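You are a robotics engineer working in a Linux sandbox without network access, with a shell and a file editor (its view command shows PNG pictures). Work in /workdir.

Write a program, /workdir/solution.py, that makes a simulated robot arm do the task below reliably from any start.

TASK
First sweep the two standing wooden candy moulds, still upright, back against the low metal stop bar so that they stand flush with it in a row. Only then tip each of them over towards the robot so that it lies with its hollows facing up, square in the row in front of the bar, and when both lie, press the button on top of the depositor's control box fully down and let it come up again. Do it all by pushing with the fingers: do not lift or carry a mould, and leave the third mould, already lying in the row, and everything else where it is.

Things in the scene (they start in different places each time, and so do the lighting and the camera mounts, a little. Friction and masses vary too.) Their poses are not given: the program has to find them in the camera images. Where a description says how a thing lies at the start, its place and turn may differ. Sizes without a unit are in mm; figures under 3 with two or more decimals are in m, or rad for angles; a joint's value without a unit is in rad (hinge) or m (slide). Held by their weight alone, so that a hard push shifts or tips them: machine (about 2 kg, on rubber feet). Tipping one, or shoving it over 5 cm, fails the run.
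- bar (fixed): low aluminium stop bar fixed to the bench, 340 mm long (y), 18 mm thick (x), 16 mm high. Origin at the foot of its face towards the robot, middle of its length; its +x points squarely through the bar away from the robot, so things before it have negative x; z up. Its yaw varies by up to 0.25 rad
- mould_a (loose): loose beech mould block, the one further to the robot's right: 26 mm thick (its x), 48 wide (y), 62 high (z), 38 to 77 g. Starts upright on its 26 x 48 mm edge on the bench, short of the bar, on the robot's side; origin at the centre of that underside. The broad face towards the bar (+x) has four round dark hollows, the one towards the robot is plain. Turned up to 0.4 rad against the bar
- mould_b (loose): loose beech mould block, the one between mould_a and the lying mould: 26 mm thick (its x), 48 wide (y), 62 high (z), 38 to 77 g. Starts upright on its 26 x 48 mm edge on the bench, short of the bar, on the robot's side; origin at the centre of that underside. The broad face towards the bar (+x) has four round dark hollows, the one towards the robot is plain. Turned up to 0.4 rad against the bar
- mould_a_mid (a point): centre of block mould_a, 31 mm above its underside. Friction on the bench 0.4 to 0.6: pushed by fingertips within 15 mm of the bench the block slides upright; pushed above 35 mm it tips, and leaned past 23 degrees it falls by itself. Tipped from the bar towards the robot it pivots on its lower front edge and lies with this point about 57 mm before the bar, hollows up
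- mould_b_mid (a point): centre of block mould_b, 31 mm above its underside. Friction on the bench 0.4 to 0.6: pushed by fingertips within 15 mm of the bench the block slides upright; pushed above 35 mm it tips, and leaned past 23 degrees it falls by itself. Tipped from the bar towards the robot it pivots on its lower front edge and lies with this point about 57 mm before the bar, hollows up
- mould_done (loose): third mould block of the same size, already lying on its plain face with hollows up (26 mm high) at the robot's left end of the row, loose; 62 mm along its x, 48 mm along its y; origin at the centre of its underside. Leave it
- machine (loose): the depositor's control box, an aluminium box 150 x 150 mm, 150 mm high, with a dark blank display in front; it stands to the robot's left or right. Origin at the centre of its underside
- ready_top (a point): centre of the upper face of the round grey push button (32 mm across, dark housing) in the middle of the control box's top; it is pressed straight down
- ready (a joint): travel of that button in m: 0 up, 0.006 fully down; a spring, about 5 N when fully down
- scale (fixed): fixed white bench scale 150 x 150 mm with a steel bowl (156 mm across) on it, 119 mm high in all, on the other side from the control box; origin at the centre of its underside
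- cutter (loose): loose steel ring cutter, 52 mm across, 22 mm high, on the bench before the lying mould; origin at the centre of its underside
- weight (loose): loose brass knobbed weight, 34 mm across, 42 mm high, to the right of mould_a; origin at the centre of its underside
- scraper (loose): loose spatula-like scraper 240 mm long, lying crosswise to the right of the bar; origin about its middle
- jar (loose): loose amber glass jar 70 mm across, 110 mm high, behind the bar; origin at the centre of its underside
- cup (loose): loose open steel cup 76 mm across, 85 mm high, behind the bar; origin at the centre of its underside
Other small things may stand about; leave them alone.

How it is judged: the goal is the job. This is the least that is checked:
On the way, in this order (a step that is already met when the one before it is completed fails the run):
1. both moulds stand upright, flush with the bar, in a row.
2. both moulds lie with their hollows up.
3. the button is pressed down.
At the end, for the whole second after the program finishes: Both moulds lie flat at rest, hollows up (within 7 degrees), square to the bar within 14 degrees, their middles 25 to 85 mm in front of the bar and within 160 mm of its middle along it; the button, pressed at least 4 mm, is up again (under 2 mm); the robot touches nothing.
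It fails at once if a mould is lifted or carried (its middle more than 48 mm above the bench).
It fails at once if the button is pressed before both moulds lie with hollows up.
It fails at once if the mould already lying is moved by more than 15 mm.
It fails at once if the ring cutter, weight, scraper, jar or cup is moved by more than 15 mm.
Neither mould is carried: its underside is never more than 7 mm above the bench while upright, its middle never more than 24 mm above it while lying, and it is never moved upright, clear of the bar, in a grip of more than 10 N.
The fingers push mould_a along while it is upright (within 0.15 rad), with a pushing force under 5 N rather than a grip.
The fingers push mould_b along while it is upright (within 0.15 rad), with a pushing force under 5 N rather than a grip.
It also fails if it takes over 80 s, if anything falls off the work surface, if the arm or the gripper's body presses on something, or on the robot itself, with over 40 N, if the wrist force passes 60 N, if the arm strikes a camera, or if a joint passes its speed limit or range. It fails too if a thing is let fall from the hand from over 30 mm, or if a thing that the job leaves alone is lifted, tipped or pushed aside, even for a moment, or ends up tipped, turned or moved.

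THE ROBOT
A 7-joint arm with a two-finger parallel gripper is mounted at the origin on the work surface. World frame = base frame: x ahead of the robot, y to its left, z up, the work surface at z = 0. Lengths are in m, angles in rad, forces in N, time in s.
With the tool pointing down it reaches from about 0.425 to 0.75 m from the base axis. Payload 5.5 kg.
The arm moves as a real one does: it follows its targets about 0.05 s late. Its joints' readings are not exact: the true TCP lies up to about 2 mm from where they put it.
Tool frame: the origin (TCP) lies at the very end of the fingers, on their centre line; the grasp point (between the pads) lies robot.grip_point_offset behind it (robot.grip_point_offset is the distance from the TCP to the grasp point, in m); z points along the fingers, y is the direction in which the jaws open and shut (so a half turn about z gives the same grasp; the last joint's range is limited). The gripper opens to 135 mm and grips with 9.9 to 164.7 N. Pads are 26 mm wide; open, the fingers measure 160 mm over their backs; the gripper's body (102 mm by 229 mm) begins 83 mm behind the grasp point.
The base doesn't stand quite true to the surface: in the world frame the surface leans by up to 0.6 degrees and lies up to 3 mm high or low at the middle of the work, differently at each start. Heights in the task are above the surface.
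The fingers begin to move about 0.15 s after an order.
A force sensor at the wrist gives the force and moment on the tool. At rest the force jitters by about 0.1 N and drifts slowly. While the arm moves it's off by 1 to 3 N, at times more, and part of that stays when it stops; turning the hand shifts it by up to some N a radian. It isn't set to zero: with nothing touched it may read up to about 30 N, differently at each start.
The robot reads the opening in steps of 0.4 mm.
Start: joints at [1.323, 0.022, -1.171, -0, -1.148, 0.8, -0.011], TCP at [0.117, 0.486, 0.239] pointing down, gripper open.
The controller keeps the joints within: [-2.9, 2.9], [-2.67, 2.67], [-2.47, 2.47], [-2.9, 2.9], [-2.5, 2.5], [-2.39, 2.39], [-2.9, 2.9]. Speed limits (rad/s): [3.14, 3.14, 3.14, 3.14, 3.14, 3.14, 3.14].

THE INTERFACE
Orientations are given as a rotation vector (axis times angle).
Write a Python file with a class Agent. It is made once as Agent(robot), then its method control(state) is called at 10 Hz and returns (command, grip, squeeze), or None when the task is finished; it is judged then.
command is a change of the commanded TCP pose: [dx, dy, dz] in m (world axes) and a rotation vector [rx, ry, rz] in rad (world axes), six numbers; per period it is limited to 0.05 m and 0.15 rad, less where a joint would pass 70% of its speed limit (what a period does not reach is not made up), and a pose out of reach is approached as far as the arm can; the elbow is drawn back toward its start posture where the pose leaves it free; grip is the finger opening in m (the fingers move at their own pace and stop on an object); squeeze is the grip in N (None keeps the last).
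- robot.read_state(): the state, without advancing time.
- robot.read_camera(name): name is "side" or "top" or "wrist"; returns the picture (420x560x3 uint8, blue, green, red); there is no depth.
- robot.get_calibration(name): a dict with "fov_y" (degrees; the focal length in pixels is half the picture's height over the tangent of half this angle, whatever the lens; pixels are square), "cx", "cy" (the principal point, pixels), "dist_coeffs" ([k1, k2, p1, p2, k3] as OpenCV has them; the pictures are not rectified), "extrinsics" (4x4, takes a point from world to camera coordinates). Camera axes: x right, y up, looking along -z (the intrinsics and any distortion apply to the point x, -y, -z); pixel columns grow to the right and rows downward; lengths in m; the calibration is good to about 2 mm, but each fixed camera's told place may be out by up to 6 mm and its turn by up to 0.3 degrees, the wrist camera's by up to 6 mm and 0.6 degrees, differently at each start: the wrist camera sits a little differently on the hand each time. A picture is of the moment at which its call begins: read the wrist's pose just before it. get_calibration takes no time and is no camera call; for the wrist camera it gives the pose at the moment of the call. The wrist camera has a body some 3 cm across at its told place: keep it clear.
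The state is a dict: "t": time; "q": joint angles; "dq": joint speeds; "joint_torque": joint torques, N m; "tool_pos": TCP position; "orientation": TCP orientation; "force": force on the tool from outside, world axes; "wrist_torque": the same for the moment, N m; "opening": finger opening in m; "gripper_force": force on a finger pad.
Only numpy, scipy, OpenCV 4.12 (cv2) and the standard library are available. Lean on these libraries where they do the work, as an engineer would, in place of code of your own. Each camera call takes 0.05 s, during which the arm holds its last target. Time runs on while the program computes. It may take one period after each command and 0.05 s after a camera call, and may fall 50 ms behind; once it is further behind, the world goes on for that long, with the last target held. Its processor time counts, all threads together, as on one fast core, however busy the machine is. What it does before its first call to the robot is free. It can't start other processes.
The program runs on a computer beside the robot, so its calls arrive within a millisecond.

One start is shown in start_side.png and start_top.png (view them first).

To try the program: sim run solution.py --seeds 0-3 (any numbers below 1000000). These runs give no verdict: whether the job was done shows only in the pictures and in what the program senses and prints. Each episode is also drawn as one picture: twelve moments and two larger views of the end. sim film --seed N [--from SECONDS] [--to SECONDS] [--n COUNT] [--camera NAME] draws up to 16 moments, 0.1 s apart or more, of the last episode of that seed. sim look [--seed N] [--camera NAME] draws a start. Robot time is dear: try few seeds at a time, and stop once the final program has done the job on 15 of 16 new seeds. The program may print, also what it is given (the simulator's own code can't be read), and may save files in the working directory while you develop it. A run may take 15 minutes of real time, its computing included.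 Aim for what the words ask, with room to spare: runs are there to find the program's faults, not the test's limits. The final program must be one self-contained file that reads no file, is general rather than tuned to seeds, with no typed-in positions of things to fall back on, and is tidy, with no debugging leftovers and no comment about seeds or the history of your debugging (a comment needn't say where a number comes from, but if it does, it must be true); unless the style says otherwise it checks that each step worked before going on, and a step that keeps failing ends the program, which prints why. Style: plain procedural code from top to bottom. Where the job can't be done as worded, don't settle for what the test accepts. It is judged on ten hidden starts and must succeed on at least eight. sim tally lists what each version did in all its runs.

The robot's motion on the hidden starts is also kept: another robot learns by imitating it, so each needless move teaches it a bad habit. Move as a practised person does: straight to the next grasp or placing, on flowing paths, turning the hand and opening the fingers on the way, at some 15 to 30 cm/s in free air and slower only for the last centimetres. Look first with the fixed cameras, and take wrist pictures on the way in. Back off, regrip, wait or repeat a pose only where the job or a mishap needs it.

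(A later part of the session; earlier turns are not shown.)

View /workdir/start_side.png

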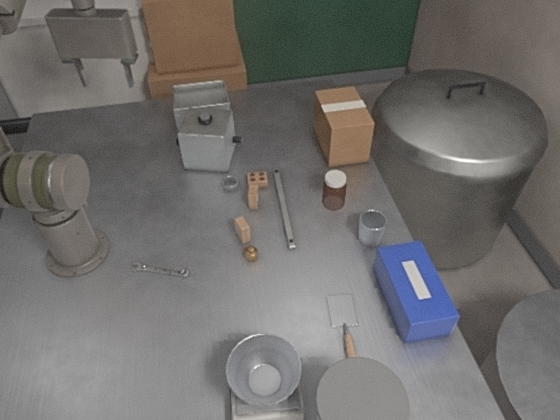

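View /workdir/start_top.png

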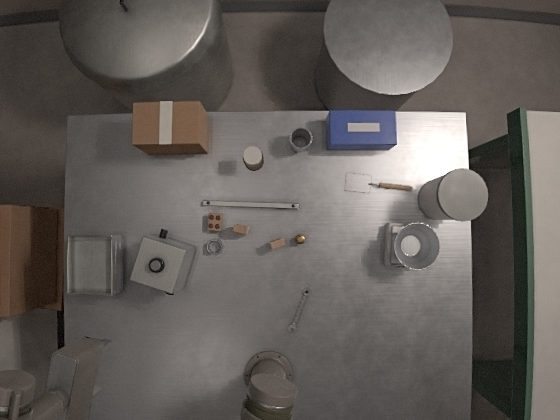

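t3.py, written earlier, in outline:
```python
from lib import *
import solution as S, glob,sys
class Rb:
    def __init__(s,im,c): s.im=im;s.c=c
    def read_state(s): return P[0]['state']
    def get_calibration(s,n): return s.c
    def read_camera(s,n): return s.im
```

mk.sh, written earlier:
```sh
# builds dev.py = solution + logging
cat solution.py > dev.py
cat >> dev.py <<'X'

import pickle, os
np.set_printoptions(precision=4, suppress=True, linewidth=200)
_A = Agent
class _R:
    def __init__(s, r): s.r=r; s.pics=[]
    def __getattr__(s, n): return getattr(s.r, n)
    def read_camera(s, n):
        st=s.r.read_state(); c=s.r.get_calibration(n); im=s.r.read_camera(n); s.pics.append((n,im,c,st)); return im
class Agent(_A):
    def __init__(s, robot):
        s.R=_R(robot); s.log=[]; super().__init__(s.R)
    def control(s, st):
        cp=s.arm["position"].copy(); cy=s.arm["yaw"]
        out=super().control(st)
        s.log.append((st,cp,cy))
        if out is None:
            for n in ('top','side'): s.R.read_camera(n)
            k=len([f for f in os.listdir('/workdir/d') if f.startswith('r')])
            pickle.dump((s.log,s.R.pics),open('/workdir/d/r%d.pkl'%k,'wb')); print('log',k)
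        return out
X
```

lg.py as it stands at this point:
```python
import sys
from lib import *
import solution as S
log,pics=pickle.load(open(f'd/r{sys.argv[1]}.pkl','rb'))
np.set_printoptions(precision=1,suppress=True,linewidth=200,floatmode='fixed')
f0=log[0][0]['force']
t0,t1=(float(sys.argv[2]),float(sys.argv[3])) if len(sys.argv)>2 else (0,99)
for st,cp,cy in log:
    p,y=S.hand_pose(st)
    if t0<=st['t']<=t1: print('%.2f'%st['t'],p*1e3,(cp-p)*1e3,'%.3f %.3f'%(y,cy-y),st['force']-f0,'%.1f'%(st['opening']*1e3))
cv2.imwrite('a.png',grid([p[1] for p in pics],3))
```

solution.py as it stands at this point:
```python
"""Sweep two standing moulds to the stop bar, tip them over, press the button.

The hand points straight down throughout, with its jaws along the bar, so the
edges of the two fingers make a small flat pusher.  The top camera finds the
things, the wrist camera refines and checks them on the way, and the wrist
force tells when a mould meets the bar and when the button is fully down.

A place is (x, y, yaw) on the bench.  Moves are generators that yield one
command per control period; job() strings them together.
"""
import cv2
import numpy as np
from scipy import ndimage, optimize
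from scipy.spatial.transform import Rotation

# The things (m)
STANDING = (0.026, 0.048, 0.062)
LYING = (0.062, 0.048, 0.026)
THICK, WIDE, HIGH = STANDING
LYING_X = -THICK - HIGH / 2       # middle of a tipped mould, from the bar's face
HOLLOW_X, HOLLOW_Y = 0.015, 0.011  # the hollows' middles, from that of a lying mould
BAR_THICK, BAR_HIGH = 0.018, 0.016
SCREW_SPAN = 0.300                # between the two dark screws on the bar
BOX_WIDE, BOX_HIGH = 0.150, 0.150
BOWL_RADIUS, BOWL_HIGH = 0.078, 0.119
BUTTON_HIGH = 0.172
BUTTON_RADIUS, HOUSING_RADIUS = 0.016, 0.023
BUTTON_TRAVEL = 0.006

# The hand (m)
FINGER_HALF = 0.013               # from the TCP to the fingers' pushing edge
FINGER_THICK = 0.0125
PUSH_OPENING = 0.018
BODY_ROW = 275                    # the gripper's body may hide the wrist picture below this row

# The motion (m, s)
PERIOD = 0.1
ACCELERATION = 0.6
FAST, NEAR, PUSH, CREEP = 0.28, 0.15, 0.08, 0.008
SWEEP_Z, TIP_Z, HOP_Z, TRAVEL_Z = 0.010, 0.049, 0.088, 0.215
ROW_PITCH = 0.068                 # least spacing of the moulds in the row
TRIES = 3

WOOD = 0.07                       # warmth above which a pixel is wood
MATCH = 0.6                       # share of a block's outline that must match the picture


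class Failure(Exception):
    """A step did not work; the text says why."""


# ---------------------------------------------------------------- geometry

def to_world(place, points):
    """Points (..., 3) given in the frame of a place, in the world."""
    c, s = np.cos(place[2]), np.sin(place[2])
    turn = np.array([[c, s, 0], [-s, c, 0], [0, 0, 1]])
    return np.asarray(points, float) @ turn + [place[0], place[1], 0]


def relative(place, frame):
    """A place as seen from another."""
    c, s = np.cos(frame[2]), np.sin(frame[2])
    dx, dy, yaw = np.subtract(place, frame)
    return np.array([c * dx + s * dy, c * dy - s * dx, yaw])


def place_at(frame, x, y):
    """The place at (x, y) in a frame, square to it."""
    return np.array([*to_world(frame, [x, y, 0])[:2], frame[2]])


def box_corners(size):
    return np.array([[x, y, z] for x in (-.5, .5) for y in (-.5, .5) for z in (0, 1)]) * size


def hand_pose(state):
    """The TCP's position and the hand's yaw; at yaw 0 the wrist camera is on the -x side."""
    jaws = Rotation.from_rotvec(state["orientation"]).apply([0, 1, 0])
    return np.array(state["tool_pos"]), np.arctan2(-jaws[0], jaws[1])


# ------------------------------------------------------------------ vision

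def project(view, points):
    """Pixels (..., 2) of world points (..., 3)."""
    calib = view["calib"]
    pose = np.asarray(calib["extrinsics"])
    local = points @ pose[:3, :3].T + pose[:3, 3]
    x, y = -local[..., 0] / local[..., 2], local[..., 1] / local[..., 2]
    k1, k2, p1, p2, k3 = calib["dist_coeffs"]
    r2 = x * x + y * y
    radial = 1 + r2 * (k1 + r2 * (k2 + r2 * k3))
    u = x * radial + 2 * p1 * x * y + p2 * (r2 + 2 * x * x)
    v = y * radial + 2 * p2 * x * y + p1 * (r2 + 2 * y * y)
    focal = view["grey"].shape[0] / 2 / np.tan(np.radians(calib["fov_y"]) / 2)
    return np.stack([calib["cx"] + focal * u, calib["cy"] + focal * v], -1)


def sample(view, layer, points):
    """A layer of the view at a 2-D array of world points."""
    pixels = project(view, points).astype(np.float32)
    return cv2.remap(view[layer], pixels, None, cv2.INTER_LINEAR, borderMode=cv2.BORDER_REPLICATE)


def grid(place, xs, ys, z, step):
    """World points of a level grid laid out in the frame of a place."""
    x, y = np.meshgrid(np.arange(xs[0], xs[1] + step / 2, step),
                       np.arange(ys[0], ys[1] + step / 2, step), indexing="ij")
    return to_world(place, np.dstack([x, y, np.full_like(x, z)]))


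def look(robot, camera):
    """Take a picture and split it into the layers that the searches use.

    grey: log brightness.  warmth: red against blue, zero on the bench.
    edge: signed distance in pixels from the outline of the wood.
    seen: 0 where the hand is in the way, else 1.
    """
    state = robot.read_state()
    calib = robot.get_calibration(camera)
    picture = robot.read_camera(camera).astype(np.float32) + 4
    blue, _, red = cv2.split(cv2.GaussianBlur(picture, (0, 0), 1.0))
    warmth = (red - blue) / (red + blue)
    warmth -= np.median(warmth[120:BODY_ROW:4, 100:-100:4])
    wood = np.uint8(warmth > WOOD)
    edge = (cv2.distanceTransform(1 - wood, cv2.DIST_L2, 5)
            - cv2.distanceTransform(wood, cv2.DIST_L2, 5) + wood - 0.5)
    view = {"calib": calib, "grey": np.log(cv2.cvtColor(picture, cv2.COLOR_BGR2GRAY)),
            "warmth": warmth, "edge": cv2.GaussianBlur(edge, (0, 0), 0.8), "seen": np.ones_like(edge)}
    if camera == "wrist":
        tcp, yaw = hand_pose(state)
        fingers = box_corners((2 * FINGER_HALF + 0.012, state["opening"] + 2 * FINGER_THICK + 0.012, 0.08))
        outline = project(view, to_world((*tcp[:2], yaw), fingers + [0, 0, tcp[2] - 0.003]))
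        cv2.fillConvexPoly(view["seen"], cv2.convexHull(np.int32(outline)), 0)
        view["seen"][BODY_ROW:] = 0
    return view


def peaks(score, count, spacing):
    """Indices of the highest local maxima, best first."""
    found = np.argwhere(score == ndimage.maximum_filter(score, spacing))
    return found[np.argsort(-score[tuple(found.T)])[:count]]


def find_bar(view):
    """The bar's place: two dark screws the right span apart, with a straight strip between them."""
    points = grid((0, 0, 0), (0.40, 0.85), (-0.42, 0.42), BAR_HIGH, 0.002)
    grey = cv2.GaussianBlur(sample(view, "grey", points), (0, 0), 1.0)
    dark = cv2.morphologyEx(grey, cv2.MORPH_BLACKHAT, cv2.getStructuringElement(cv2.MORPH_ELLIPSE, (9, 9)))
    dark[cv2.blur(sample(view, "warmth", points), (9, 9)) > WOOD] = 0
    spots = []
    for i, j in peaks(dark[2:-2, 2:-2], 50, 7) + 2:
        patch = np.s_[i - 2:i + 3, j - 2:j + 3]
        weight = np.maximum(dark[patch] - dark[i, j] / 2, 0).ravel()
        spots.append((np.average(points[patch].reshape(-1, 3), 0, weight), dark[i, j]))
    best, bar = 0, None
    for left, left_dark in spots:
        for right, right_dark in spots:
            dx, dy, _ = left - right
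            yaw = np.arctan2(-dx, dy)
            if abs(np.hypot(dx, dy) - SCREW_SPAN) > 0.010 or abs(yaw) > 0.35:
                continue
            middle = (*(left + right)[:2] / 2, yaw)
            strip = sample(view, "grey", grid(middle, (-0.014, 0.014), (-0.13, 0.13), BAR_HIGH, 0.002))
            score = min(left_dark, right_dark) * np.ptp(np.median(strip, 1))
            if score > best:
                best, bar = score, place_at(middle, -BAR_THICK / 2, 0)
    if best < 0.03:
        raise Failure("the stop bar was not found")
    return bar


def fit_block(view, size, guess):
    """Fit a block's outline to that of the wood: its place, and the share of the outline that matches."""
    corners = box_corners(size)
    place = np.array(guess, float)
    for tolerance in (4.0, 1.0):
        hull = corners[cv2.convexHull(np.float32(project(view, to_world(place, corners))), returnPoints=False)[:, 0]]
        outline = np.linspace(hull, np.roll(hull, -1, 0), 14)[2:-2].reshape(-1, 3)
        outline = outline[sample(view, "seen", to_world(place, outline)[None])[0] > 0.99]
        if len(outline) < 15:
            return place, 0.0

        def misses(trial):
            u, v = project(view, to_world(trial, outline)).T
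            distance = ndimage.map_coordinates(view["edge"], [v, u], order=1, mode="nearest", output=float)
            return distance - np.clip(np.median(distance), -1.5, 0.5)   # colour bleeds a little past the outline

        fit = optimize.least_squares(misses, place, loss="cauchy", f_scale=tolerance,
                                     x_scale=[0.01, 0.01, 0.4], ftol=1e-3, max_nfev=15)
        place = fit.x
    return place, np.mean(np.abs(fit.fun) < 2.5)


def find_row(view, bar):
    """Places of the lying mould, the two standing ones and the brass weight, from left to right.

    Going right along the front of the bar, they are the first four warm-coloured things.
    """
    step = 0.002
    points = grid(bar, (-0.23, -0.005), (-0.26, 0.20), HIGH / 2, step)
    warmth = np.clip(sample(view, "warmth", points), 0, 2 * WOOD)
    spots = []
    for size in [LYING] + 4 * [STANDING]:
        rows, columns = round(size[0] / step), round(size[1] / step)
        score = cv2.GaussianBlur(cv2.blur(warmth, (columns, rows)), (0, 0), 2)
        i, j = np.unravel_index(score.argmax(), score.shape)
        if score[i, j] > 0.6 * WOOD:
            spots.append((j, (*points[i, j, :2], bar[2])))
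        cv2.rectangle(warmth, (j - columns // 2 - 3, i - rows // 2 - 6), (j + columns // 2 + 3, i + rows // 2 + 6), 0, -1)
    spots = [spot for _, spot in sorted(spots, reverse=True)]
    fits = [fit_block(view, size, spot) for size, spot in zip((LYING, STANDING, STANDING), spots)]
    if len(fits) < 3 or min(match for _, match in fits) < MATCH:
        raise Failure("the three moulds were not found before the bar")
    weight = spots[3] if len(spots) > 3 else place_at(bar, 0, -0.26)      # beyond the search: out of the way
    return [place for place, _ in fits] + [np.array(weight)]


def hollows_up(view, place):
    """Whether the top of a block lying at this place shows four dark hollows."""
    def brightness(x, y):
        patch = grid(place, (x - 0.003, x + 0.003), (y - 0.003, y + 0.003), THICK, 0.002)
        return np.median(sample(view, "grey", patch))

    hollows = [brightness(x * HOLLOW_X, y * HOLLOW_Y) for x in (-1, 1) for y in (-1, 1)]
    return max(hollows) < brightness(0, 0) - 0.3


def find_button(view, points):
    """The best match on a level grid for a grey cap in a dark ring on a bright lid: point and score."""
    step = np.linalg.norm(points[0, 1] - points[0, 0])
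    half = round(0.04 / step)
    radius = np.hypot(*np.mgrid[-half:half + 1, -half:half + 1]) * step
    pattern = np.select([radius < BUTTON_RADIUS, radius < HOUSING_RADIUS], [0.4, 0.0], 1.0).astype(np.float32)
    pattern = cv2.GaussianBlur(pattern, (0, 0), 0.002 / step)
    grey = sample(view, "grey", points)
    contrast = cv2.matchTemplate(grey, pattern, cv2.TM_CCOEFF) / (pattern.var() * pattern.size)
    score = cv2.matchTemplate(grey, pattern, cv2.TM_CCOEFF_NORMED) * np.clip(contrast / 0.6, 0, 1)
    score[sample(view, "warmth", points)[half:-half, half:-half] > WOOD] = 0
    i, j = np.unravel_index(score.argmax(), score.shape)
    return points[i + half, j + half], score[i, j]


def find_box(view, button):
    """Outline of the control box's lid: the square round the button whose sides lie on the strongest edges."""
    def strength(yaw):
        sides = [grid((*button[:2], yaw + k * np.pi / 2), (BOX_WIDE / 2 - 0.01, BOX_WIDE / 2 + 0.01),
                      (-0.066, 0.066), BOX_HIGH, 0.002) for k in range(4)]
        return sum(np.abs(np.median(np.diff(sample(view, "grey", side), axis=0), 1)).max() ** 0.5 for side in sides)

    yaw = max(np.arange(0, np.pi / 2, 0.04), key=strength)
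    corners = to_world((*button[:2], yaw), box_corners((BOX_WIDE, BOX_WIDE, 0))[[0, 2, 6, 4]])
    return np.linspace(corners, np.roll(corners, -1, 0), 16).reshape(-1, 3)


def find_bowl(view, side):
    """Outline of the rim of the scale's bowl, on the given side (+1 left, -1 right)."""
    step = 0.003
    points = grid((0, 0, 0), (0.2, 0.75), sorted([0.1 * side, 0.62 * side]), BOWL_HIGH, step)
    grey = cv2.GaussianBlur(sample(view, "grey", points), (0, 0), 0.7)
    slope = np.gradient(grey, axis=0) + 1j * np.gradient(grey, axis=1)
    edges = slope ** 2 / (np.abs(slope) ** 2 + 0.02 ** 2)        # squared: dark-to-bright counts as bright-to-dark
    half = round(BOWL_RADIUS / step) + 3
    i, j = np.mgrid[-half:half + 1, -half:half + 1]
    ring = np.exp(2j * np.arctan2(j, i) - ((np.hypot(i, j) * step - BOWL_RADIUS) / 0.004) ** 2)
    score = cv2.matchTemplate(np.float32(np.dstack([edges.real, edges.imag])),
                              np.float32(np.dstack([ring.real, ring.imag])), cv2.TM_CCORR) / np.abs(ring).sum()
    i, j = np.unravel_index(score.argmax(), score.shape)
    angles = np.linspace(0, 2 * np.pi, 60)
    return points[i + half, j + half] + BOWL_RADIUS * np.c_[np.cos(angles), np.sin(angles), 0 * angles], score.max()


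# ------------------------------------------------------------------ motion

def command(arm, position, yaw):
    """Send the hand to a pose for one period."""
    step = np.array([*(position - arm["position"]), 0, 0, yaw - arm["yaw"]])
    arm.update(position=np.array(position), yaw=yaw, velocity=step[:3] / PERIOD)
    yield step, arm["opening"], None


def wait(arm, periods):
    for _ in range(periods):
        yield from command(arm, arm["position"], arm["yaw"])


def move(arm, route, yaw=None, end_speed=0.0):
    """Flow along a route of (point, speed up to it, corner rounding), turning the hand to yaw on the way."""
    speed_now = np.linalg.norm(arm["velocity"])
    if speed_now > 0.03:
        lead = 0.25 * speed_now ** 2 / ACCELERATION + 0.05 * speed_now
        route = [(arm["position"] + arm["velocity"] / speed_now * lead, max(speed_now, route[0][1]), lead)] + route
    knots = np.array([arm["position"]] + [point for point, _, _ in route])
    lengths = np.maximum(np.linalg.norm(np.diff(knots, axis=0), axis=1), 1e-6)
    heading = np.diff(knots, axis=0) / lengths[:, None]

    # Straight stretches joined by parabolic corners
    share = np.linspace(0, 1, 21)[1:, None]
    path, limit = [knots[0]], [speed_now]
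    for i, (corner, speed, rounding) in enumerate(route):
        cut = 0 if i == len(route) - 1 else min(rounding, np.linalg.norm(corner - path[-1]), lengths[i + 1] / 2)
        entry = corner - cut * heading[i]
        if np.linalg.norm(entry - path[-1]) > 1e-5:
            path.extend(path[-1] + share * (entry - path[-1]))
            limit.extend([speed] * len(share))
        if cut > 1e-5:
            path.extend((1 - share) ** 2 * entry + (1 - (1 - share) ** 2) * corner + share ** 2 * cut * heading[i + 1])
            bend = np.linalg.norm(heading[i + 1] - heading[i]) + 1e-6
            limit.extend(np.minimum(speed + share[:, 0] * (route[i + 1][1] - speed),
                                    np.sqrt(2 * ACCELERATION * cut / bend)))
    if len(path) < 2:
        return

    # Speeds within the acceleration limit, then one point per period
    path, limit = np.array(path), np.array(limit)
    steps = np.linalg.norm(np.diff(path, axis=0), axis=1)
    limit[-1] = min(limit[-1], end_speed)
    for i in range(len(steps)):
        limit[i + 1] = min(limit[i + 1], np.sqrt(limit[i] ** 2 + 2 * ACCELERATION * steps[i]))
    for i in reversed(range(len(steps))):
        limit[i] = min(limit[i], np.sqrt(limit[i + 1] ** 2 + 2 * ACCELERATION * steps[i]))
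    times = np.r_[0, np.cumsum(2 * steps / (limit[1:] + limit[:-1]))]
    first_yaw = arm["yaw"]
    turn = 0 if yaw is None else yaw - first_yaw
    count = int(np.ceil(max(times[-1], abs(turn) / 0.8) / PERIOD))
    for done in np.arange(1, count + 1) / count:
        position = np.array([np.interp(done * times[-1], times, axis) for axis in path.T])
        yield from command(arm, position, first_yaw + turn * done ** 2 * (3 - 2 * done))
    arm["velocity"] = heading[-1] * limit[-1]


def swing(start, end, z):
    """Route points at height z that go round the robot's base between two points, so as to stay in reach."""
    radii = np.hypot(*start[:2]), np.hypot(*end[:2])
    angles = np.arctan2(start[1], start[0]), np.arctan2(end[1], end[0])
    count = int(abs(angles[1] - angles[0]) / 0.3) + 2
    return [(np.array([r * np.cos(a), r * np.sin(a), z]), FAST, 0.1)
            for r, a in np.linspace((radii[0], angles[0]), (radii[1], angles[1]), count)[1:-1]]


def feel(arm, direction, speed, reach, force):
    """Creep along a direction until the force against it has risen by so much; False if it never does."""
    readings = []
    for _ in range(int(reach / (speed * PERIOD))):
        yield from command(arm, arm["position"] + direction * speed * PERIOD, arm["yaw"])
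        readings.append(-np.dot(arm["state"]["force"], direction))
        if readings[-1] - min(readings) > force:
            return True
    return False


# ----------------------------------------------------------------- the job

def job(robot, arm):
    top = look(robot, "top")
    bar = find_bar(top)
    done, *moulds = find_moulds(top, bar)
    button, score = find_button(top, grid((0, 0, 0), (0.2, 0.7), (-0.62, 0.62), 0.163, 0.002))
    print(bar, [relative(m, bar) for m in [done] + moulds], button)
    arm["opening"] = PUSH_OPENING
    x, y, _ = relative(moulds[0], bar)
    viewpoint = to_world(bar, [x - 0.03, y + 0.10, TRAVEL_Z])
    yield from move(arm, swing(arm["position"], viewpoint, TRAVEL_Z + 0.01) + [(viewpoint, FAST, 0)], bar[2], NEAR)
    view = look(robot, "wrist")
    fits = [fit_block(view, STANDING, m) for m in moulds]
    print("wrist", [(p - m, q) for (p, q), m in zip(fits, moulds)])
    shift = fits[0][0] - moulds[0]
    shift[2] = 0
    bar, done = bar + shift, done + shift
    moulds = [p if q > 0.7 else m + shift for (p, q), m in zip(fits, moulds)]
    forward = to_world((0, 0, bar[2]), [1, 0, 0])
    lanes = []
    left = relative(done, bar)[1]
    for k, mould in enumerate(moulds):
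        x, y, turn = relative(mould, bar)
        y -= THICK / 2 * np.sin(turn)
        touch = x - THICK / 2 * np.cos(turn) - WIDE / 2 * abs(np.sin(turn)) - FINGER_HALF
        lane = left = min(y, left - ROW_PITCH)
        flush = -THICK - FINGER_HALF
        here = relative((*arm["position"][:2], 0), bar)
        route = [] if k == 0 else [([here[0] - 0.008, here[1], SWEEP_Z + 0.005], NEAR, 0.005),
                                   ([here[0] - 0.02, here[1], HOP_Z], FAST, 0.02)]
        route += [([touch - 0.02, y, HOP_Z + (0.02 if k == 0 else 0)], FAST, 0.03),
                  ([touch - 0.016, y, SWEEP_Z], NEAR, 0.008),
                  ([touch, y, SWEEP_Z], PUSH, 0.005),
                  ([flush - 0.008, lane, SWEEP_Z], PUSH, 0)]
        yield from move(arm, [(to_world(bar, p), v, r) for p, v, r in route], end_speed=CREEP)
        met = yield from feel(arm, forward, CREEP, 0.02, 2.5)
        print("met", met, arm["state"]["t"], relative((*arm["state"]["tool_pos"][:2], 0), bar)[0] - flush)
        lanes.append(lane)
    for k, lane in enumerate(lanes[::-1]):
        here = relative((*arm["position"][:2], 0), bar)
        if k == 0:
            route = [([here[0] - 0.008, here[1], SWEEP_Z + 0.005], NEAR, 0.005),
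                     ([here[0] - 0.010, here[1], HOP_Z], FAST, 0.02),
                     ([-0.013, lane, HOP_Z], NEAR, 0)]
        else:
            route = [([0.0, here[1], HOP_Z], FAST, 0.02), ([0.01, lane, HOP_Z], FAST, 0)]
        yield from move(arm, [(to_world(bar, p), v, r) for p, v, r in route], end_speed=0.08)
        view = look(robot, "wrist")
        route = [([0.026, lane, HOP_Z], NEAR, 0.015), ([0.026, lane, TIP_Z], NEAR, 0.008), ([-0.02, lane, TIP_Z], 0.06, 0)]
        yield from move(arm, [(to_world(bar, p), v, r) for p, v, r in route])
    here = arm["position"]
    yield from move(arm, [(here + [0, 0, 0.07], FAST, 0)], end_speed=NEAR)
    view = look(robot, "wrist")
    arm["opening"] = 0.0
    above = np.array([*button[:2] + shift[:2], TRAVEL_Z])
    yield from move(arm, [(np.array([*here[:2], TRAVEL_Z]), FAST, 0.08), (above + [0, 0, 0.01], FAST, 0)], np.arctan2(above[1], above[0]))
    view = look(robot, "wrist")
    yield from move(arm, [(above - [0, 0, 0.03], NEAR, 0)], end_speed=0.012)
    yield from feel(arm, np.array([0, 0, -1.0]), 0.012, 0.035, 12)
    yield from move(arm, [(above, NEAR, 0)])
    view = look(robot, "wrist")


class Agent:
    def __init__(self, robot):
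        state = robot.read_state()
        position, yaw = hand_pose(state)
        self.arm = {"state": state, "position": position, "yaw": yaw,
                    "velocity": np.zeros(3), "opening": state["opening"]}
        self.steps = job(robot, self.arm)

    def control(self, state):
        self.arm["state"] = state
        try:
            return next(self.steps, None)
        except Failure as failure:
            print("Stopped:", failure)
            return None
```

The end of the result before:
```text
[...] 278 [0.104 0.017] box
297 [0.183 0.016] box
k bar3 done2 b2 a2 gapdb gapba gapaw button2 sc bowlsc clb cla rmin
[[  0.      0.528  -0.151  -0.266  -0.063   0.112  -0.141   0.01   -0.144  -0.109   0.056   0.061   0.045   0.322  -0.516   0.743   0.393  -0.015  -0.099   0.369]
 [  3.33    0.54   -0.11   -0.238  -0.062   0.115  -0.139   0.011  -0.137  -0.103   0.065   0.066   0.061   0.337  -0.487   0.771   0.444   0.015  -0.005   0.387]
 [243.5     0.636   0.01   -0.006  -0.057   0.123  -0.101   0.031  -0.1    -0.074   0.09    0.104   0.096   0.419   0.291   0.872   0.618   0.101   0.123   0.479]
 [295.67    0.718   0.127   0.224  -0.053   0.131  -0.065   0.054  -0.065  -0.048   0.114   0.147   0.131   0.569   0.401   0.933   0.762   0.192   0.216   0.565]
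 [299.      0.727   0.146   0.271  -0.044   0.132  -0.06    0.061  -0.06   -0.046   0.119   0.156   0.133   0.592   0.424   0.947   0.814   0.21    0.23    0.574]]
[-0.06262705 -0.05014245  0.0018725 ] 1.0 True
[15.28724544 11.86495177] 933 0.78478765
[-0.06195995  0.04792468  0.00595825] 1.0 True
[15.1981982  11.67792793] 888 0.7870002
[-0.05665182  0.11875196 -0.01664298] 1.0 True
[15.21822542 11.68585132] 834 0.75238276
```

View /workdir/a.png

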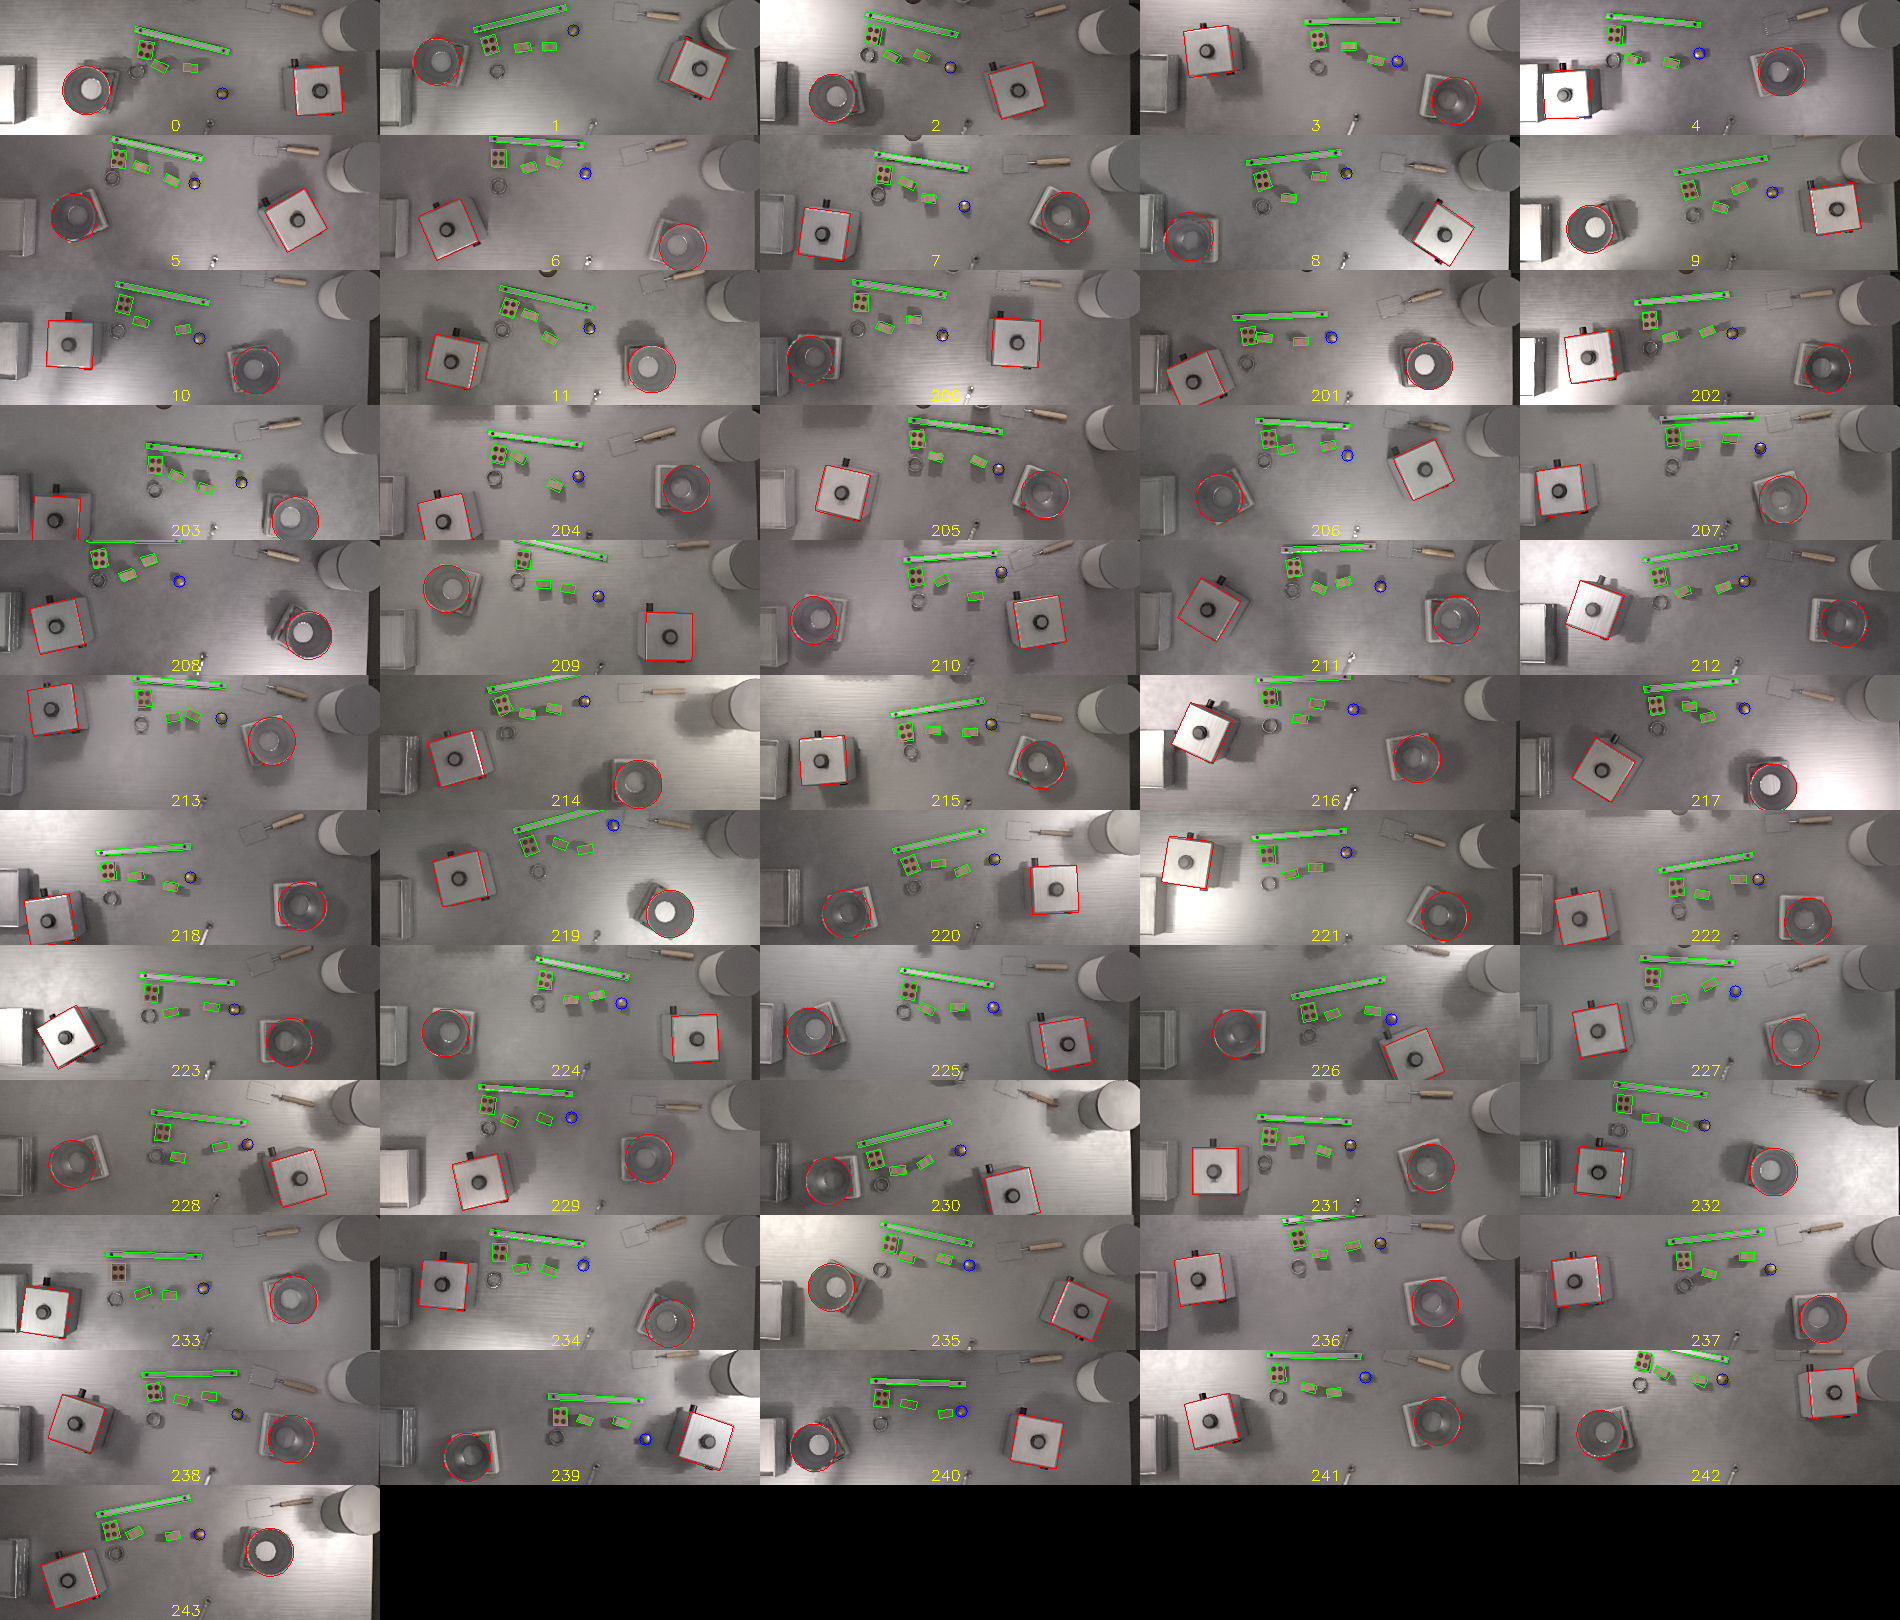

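```bash
cd /workdir; python3 - <<'E'
s=open('solution.py').read()
s=s[:s.index('# ------------------------------------------------------------------ motion')]
a=s.index('# The hand (m)'); b=s.index('WOOD = ')
s=s[:a]+'''# The hand (m)
FINGER_HALF = 0.013               # from the TCP to the fingers' pushing edge
FINGER_THICK = 0.0125
PUSH_OPENING = 0.018
BODY_HALF = (0.033, 0.115)        # the gripper's body, across and along the jaws
BODY_ROW = 275                    # the body may hide the wrist picture below this row
FLUSH_X = -THICK - FINGER_HALF    # the TCP, from the bar's face, as a mould meets the bar

# The motion (m, s)
PERIOD = 0.1
ACCELERATION = 0.6
FAST, NEAR, PUSH, CREEP = 0.28, 0.15, 0.07, 0.005
SWEEP_Z, TIP_Z, HOP_Z, TRAVEL_Z = 0.009, 0.049, 0.088, 0.215
AS_LENGTH = np.array([1, 1, 1, 0.15])   # makes a pose's yaw count as a length when moves are timed
ROOM = 0.018                      # gap to keep between things, where there is a choice
TRIES = 3

# The pictures
'''+s[b:]
s=s.replace("HOLLOW_X, HOLLOW_Y = 0.015, 0.011","HOLLOW_X, HOLLOW_Y = 0.015, 0.012")
s=s.replace("BUTTON_HIGH = 0.172\n","HOUSING_HIGH, BUTTON_HIGH = 0.162, 0.173\nWEIGHT_RADIUS = 0.017\n").replace("BUTTON_TRAVEL = 0.006\n","")
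s=s.replace('''A place is (x, y, yaw) on the bench.  Moves are generators that yield one
command per control period; job() strings them together.''','''A place is (x, y, yaw) on the bench and a pose of the hand is (x, y, z, yaw).
Moves are generators that yield one command per control period; job() strings
them together.''')
a=s.index('def hand_pose'); b=s.index('# ------------------------------------------------------------------ vision')
s=s[:a]+'''def pose_at(frame, x, y, z, turn=0.0):
    """The hand's pose given in a frame, in the world."""
    return np.array([*to_world(frame, [x, y, z]), frame[2] + turn])


def place_of(pose):
    return pose[[0, 1, 3]]


def hand_pose(state):
    """The hand's measured pose; at yaw 0 the jaws lie along y and the wrist camera is on the -x side."""
    jaws = Rotation.from_rotvec(state["orientation"]).apply([0, 1, 0])
    return np.array([*state["tool_pos"], np.arctan2(-jaws[0], jaws[1])])


'''+s[b:]
s=s.replace("tcp, yaw = hand_pose(state)","pose = hand_pose(state)").replace("to_world((*tcp[:2], yaw), fingers + [0, 0, tcp[2] - 0.003])","to_world(place_of(pose), fingers + [0, 0, pose[2] - 0.003])")
s=s.replace('''    angles = np.linspace(0, 2 * np.pi, 60)
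    return points[i + half, j + half] + BOWL_RADIUS * np.c_[np.cos(angles), np.sin(angles), 0 * angles], score.max()
''','''    return circle(points[i + half, j + half], BOWL_RADIUS)
''').replace("ring.imag])), cv2.TM_CCORR) / np.abs(ring).sum()","ring.imag])), cv2.TM_CCORR)")
s=s.replace('''def pose_at''','''def circle(centre, radius):
    angles = np.linspace(0, 2 * np.pi, 60)
    return centre[:2] + radius * np.c_[np.cos(angles), np.sin(angles)]


def pose_at''')
s=s.replace("16).reshape(-1, 3)\n\n\ndef find_bowl","16).reshape(-1, 3)[:, :2]\n\n\ndef find_bowl")
s+='''# ------------------------------------------------------------------ motion

def command(arm, pose):
    """Send the hand to a pose for one period."""
    step = pose - arm["pose"]
    arm.update(pose=pose, velocity=step * AS_LENGTH / PERIOD)
    yield np.array([*step[:3], 0, 0, step[3]]), arm["opening"], None


def move(arm, route, end_speed=0.0):
    """Flow from the present motion along a route of (pose, speed up to it, corner rounding)."""
    route = [(pose * AS_LENGTH, speed, rounding) for pose, speed, rounding in route]
    start, start_speed = arm["pose"] * AS_LENGTH, np.linalg.norm(arm["velocity"])
    if start_speed > 0.03:
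        lead = min(0.15, np.linalg.norm(route[0][0] - start) / start_speed / 3)
        route.insert(0, (start + arm["velocity"] * lead, start_speed, start_speed * lead))
    legs = np.diff([start] + [corner for corner, _, _ in route], axis=0)
    lengths = np.linalg.norm(legs, axis=1)
    heading = legs / np.maximum(lengths, 1e-9)[:, None]

    # Straight stretches joined by parabolic corners
    share = np.linspace(0, 1, 21)[1:, None]
    path, limit = [start], [start_speed]
    for i, (corner, speed, rounding) in enumerate(route):
        cut = 0 if i == len(route) - 1 else min(rounding, np.linalg.norm(corner - path[-1]), lengths[i + 1] / 2)
        entry = corner - cut * heading[i]
        if np.linalg.norm(entry - path[-1]) > 1e-5:
            path.extend(path[-1] + share * (entry - path[-1]))
            limit.extend([speed] * len(share))
        if cut > 1e-5:
            path.extend(corner - (1 - share) ** 2 * cut * heading[i] + share ** 2 * cut * heading[i + 1])
            bend = np.linalg.norm(heading[i + 1] - heading[i]) + 1e-6
            limit.extend(np.minimum(speed + share[:, 0] * (route[i + 1][1] - speed),
                                    np.sqrt(ACCELERATION * cut / bend)))

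    # Speeds within the acceleration limit, then one pose per period
    path, limit = np.array(path), np.array(limit)
    steps = np.linalg.norm(np.diff(path, axis=0), axis=1)
    limit[-1] = min(limit[-1], end_speed)
    for i in range(len(steps)):
        limit[i + 1] = min(limit[i + 1], np.sqrt(limit[i] ** 2 + 2 * ACCELERATION * steps[i]))
    for i in reversed(range(len(steps))):
        limit[i] = min(limit[i], np.sqrt(limit[i + 1] ** 2 + 2 * ACCELERATION * steps[i]))
    times = np.r_[0, np.cumsum(2 * steps / (limit[1:] + limit[:-1]))]
    for time in np.linspace(0, times[-1], int(np.ceil(times[-1] / PERIOD)) + 1)[1:]:
        yield from command(arm, np.array([np.interp(time, times, axis) for axis in path.T]) / AS_LENGTH)
    arm["velocity"] = heading[-1] * limit[-1]


def swing(start, end):
    """Route between two poses, without them, that goes round the robot's base so as to stay in reach."""
    polar = [(np.hypot(x, y), np.arctan2(y, x), z, yaw) for x, y, z, yaw in (start, end)]
    count = int(abs(polar[1][1] - polar[0][1]) / 0.3) + 2
    return [(np.array([r * np.cos(angle), r * np.sin(angle), z, yaw]), FAST, 0.1)
            for r, angle, z, yaw in np.linspace(*polar, count)[1:-1]]


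def feel(arm, direction, speed, reach, force):
    """Creep along a direction until the force against it has risen by so much.

    Returns the rise in each period, or None if the force was not met within reach.
    """
    first = len(arm["forces"]) - 4
    for _ in range(int(reach / (speed * PERIOD))):
        yield from command(arm, arm["pose"] + np.r_[direction, 0] * speed * PERIOD)
        against = -np.array(arm["forces"][first:]) @ direction
        rise = against - np.median(against[:max(6, len(against) - 12)])
        if rise[-1] > force:
            return rise
    return None


# ---------------------------------------------------------------- planning

def sweep_route(bar, mould, lane, short, turn):
    """Route that comes down behind a mould and pushes it along a lane to just short of the bar.

    The hand starts with the given turn and comes square to the bar about the mould's middle.
    """
    x, y, yaw = relative(mould, bar)
    askew = yaw - turn
    reach = FINGER_HALF + THICK / 2 * np.cos(askew) + WIDE / 2 * abs(np.sin(askew))
    touch_x, touch_y, _ = to_world((x, y, turn), [-reach, -0.01 * np.sin(askew), 0])
    square_x = FLUSH_X - short - 0.006
    touch_x = min(touch_x, square_x - 0.01)
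    lane_x = min(touch_x + 0.04, square_x - 0.005)
    lane_turn = turn * (square_x - lane_x) / (square_x - touch_x)
    lane_y = lane - (FINGER_HALF + THICK / 2) * np.sin(lane_turn)
    return [(pose_at(bar, touch_x - 0.017, touch_y, HOP_Z + 0.01, turn), FAST, 0.025),
            (pose_at(bar, touch_x - 0.017, touch_y, SWEEP_Z + 0.025, turn), NEAR, 0.005),
            (pose_at(bar, touch_x - 0.015, touch_y, SWEEP_Z + 0.002, turn), PUSH, 0.01),
            (pose_at(bar, touch_x, touch_y, SWEEP_Z + 0.001, turn), PUSH, 0.005),
            (pose_at(bar, lane_x, lane_y, SWEEP_Z, lane_turn), PUSH, 0.01),
            (pose_at(bar, square_x, lane, SWEEP_Z), PUSH, 0.003),
            (pose_at(bar, FLUSH_X - short, lane, SWEEP_Z), PUSH, 0)]


def clearance(route, half, outline):
    """Least gap along a route between an outline and a rectangle of this half size on the hand."""
    poses = np.array([pose for pose, _, _ in route])
    poses = np.linspace(poses[:-1], poses[1:], 5).reshape(-1, 4)
    offsets = (outline - poses[:, None, :2]) @ [1, 1j] * np.exp(-1j * poses[:, 3:])
    return np.maximum(np.abs(offsets.real) - half[0], np.abs(offsets.imag) - half[1]).min()


def plan_sweep(scene, k, short):
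    """Route for sweeping mould k, the hand turned no more than its body needs to pass the box and the bowl."""
    bar, mould = scene["bar"], scene["moulds"][k]
    y_done, y_b, y_a, y_weight = (relative(place, bar)[1] for place in (scene["done"], *scene["moulds"], scene["weight"]))
    lane = min(y_b, y_done - WIDE - ROOM) if k == 0 else max(min(y_a, y_b - WIDE - ROOM),
                                                            y_weight + WEIGHT_RADIUS + WIDE / 2 + ROOM)
    fingers = (FINGER_HALF, PUSH_OPENING / 2 + FINGER_THICK)
    best_gap, best = -np.inf, None
    for turn in sorted(np.linspace(-0.6, 0.6, 25), key=abs):
        route = sweep_route(bar, mould, lane, short, turn)
        gap = min(clearance(route, BODY_HALF, scene["tall"]), ROOM)
        if clearance(route, fingers, circle(scene["weight"], WEIGHT_RADIUS)) < 0.003:
            gap -= ROOM
        if gap > best_gap + 0.001:
            best_gap, best = gap, route
    if clearance(best, BODY_HALF, scene["tall"]) < 0:
        raise Failure("there is no room for the hand behind a mould")
    return best


# ----------------------------------------------------------------- the job

def survey(robot):
    """Find everything with the top camera.  The moulds are listed from left to right."""
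    view = look(robot, "top")
    bar = find_bar(view)
    done, mould_b, mould_a, weight = find_row(view, bar)
    button, score = find_button(view, grid((0, 0, 0), (0.2, 0.72), (-0.64, 0.64), HOUSING_HIGH, 0.002))
    if score < MATCH:
        raise Failure("the button was not found")
    tall = np.vstack([find_box(view, button), find_bowl(view, -np.sign(button[1]))])
    return {"bar": bar, "done": done, "moulds": [mould_b, mould_a], "weight": weight,
            "button": button[:2], "tall": tall}


def approach(robot, arm, scene):
    """Swing over to the moulds and refine the scene with a wrist picture taken in passing."""
    bar = scene["bar"]
    (x_b, y_b, _), (x_a, _, _) = (relative(mould, bar) for mould in scene["moulds"])
    viewpoint = pose_at(bar, max(x_b - 0.05, x_a - 0.08), y_b + 0.11, TRAVEL_Z)
    arm["opening"] = PUSH_OPENING
    yield from move(arm, swing(arm["pose"], viewpoint) + [(viewpoint, FAST, 0)], NEAR)

    view = look(robot, "wrist")
    fits = [fit_block(view, STANDING, mould) for mould in scene["moulds"]]
    shifts = [place - mould for (place, match), mould in zip(fits, scene["moulds"]) if match > MATCH]
    if not shifts:
        raise Failure("the wrist camera does not see the moulds where the top camera did")
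    shift = np.mean(shifts, 0) * [1, 1, 0]
    print("DBG shift", relative(shift + scene["bar"], scene["bar"]), shifts, [m for _, m in fits])
    for name in ("bar", "done", "weight"):
        scene[name] = scene[name] + shift / 2
    for name in ("button", "tall"):
        scene[name] = scene[name] + shift[:2] / 2
    scene["moulds"] = [(place if match > MATCH else mould + shift) - shift / 2
                       for (place, match), mould in zip(fits, scene["moulds"])]


def lift_off(arm, bar):
    """Route that takes the fingers off a swept mould and up past its top."""
    x, y, _ = relative(place_of(arm["pose"]), bar)
    return [(pose_at(bar, x - 0.008, y, SWEEP_Z + 0.004), NEAR, 0.004),
            (pose_at(bar, x - 0.012, y, HOP_Z), FAST, 0.02)]


def sweep_moulds(robot, arm, scene):
    """Push both moulds against the bar; ends over the last one, with both seen to stand flush."""
    todo, short, lead = [0, 1], 0.009, []
    for _ in range(TRIES):
        unmet = []
        for k in todo:
            bar = scene["bar"]
            route = plan_sweep(scene, k, short)
            print("DBG plan", k, relative(scene["moulds"][k], bar), relative(place_of(route[0][0]), bar), clearance(route, BODY_HALF, scene["tall"]), np.hypot(*route[2][0][:2]))
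            yield from move(arm, lead + route, CREEP)
            rise = yield from feel(arm, to_world((0, 0, bar[2]), [1, 0, 0]), CREEP, short + 0.012, 1.5)
            x, y, _ = relative(place_of(hand_pose(arm["state"])), bar)
            print("DBG met", x - FLUSH_X, rise)
            scene["moulds"][k] = place_at(bar, x + FINGER_HALF + THICK / 2, y)
            if rise is None:
                unmet.append(k)
            else:
                scene["bar"], short = place_at(bar, x - FLUSH_X, 0), 0.003
            lead = lift_off(arm, bar)
        bar = scene["bar"]
        yield from move(arm, lead + [(pose_at(bar, 0, y, HOP_Z), NEAR, 0)], PUSH)
        lead = []

        view = look(robot, "wrist")
        fits = [fit_block(view, STANDING, mould) for mould in scene["moulds"]]
        print("DBG flush", [(relative(p, bar), m) for p, m in fits])
        if min(match for _, match in fits) < MATCH:
            raise Failure("a mould no longer stands upright after the sweep")
        scene["moulds"] = [place for place, _ in fits]
        xs, _, yaws = np.transpose([relative(mould, bar) for mould in scene["moulds"]])
        todo = [k for k in (0, 1) if k in unmet or abs(yaws[k]) > 0.12
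                or xs[k] < max(xs.max() - 0.005, -THICK / 2 - 0.012)]
        if not todo:
            return
    raise Failure("the moulds would not stand flush with the bar")


def tip_mould(robot, arm, scene, k):
    """Reach over mould k and draw its top towards the robot until it falls; see that it lies as it should."""
    bar = scene["bar"]
    behind = FINGER_HALF + 0.012
    for _ in range(TRIES):
        x, y, _ = relative(scene["moulds"][k], bar)
        yield from move(arm, [(pose_at(bar, behind, y, HOP_Z), FAST, 0.015),
                              (pose_at(bar, behind, y, TIP_Z), NEAR, 0.008),
                              (pose_at(bar, min(x + THICK / 2, 0) - 0.02, y, TIP_Z), PUSH, 0.005),
                              (pose_at(bar, -0.01, y, HOP_Z), NEAR, 0)], PUSH)
        view = look(robot, "wrist")
        place, match = fit_block(view, LYING, place_at(bar, LYING_X, y))
        print("DBG lying", relative(place, bar), match, hollows_up(view, place))
        if match > MATCH and hollows_up(view, place):
            x, _, yaw = relative(place, bar)
            if abs(yaw) > 0.22 or not -0.082 < x < -0.028:
                raise Failure("a mould fell out of line with the row")
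            return
        scene["moulds"][k], match = fit_block(view, STANDING, scene["moulds"][k])
        if match < MATCH:
            raise Failure("a tipped mould neither lies with its hollows up nor stands")
    raise Failure("a mould would not tip over")


def press_button(robot, arm, scene):
    """Go to the button, sighting it on the way, press it to its stop and let it up."""
    arm["opening"] = 0.0
    button = scene["button"]
    start = np.array([*arm["pose"][:2], TRAVEL_Z, arm["pose"][3]])
    over = np.array([*button, TRAVEL_Z, np.arctan2(button[1], button[0])])
    way = over - start
    distance = np.linalg.norm(way[:2])
    yield from move(arm, [(start + way * 0.02 / distance, FAST, 0.07), (over - way * 0.09 / distance, FAST, 0)], NEAR)

    found, score = find_button(look(robot, "wrist"), grid((*button, 0), (-0.06, 0.06), (-0.06, 0.06), HOUSING_HIGH, 0.001))
    print("DBG button", found[:2] - button, score)
    if score > MATCH:
        over[:2] = found[:2]
    ready = np.array([*over[:2], BUTTON_HIGH + 0.009, over[3]])
    down, speed = np.array([0, 0, -1.0]), 0.01
    yield from move(arm, [(over, NEAR, 0.025), (ready, PUSH, 0)], speed)
    rise = yield from feel(arm, down, speed, 0.026, 8.0)
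    print("DBG press", rise, arm["state"]["tool_pos"])
    yield from move(arm, [(ready + [0, 0, 0.02, 0], NEAR, 0)])
    if rise is None or np.sum(rise > 1.2) * speed * PERIOD < 0.004:
        raise Failure("the button was not felt to give and then stop")


def job(robot, arm):
    scene = survey(robot)
    yield from approach(robot, arm, scene)
    yield from sweep_moulds(robot, arm, scene)
    for k in (1, 0):
        yield from tip_mould(robot, arm, scene, k)
    yield from press_button(robot, arm, scene)
    print("Done: both moulds lie in the row and the button was pressed.")


class Agent:
    def __init__(self, robot):
        state = robot.read_state()
        self.arm = {"state": state, "forces": [], "pose": hand_pose(state),
                    "velocity": np.zeros(4), "opening": state["opening"]}
        self.steps = job(robot, self.arm)

    def control(self, state):
        self.arm["state"] = state
        self.arm["forces"].append(state["force"])
        try:
            return next(self.steps, None)
        except Failure as failure:
            print("Stopped:", failure)
            return None
'''
open('solution.py','w').write(s)
E
sed -i 's/cp=s.arm\["position"\].copy(); cy=s.arm\["yaw"\]/cp=s.arm["pose"][:3].copy(); cy=s.arm["pose"][3]/' mk.sh
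sed -i 's/p,y=S.hand_pose(st)/p=S.hand_pose(st);p,y=p[:3],p[3]/' lg.py
cat > t4.py <<'E'
from t3 import *
import time
for k,im,c in cases:
    sc=S.survey(Rb(im,c))
    for j in (0,1):
        t=time.time()
        try: r=S.plan_sweep(sc,j,.009 if j==0 else .003)
        except S.Failure as e: print(k,j,e);continue
        t=time.time()-t
        turn=r[0][0][3]-sc['bar'][2]; w=S.clearance(r,(.013,.0215),S.circle(sc['weight'],.017))
        if abs(turn)>.01 or w<.012: print(k,j,'turn %.2f body %.3f weight %.3f t %.3f'%(turn,S.clearance(r,S.BODY_HALF,sc['tall']),w,t),S.relative(sc['moulds'][j],sc['bar']).round(3))
E
python3 t4.py
```

```text
4 0 turn -0.60 body 0.017 weight 0.151 t 0.005 [-0.136  0.054 -0.123]
10 0 turn 0.15 body 0.017 weight 0.171 t 0.005 [-0.106  0.052 -0.116]
210 1 turn -0.55 body 0.005 weight 0.052 t 0.005 [-0.141 -0.074  0.012]
226 1 turn 0.15 body 0.018 weight 0.018 t 0.005 [-0.093 -0.101 -0.275]
244 1 turn 0.10 body 0.001 weight 0.008 t 0.005 [-0.122 -0.107 -0.083]
245 0 turn -0.15 body 0.023 weight 0.148 t 0.005 [-0.122  0.02  -0.167]
248 1 turn 0.15 body 0.020 weight 0.048 t 0.005 [-0.082 -0.087  0.145]
257 1 turn 0.15 body 0.016 weight 0.036 t 0.005 [-0.065 -0.085  0.116]
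262 1 turn 0.35 body 0.022 weight 0.021 t 0.005 [-0.07  -0.105  0.05 ]
297 1 turn -0.05 body 0.018 weight 0.011 t 0.005 [-0.129 -0.109  0.014]
```

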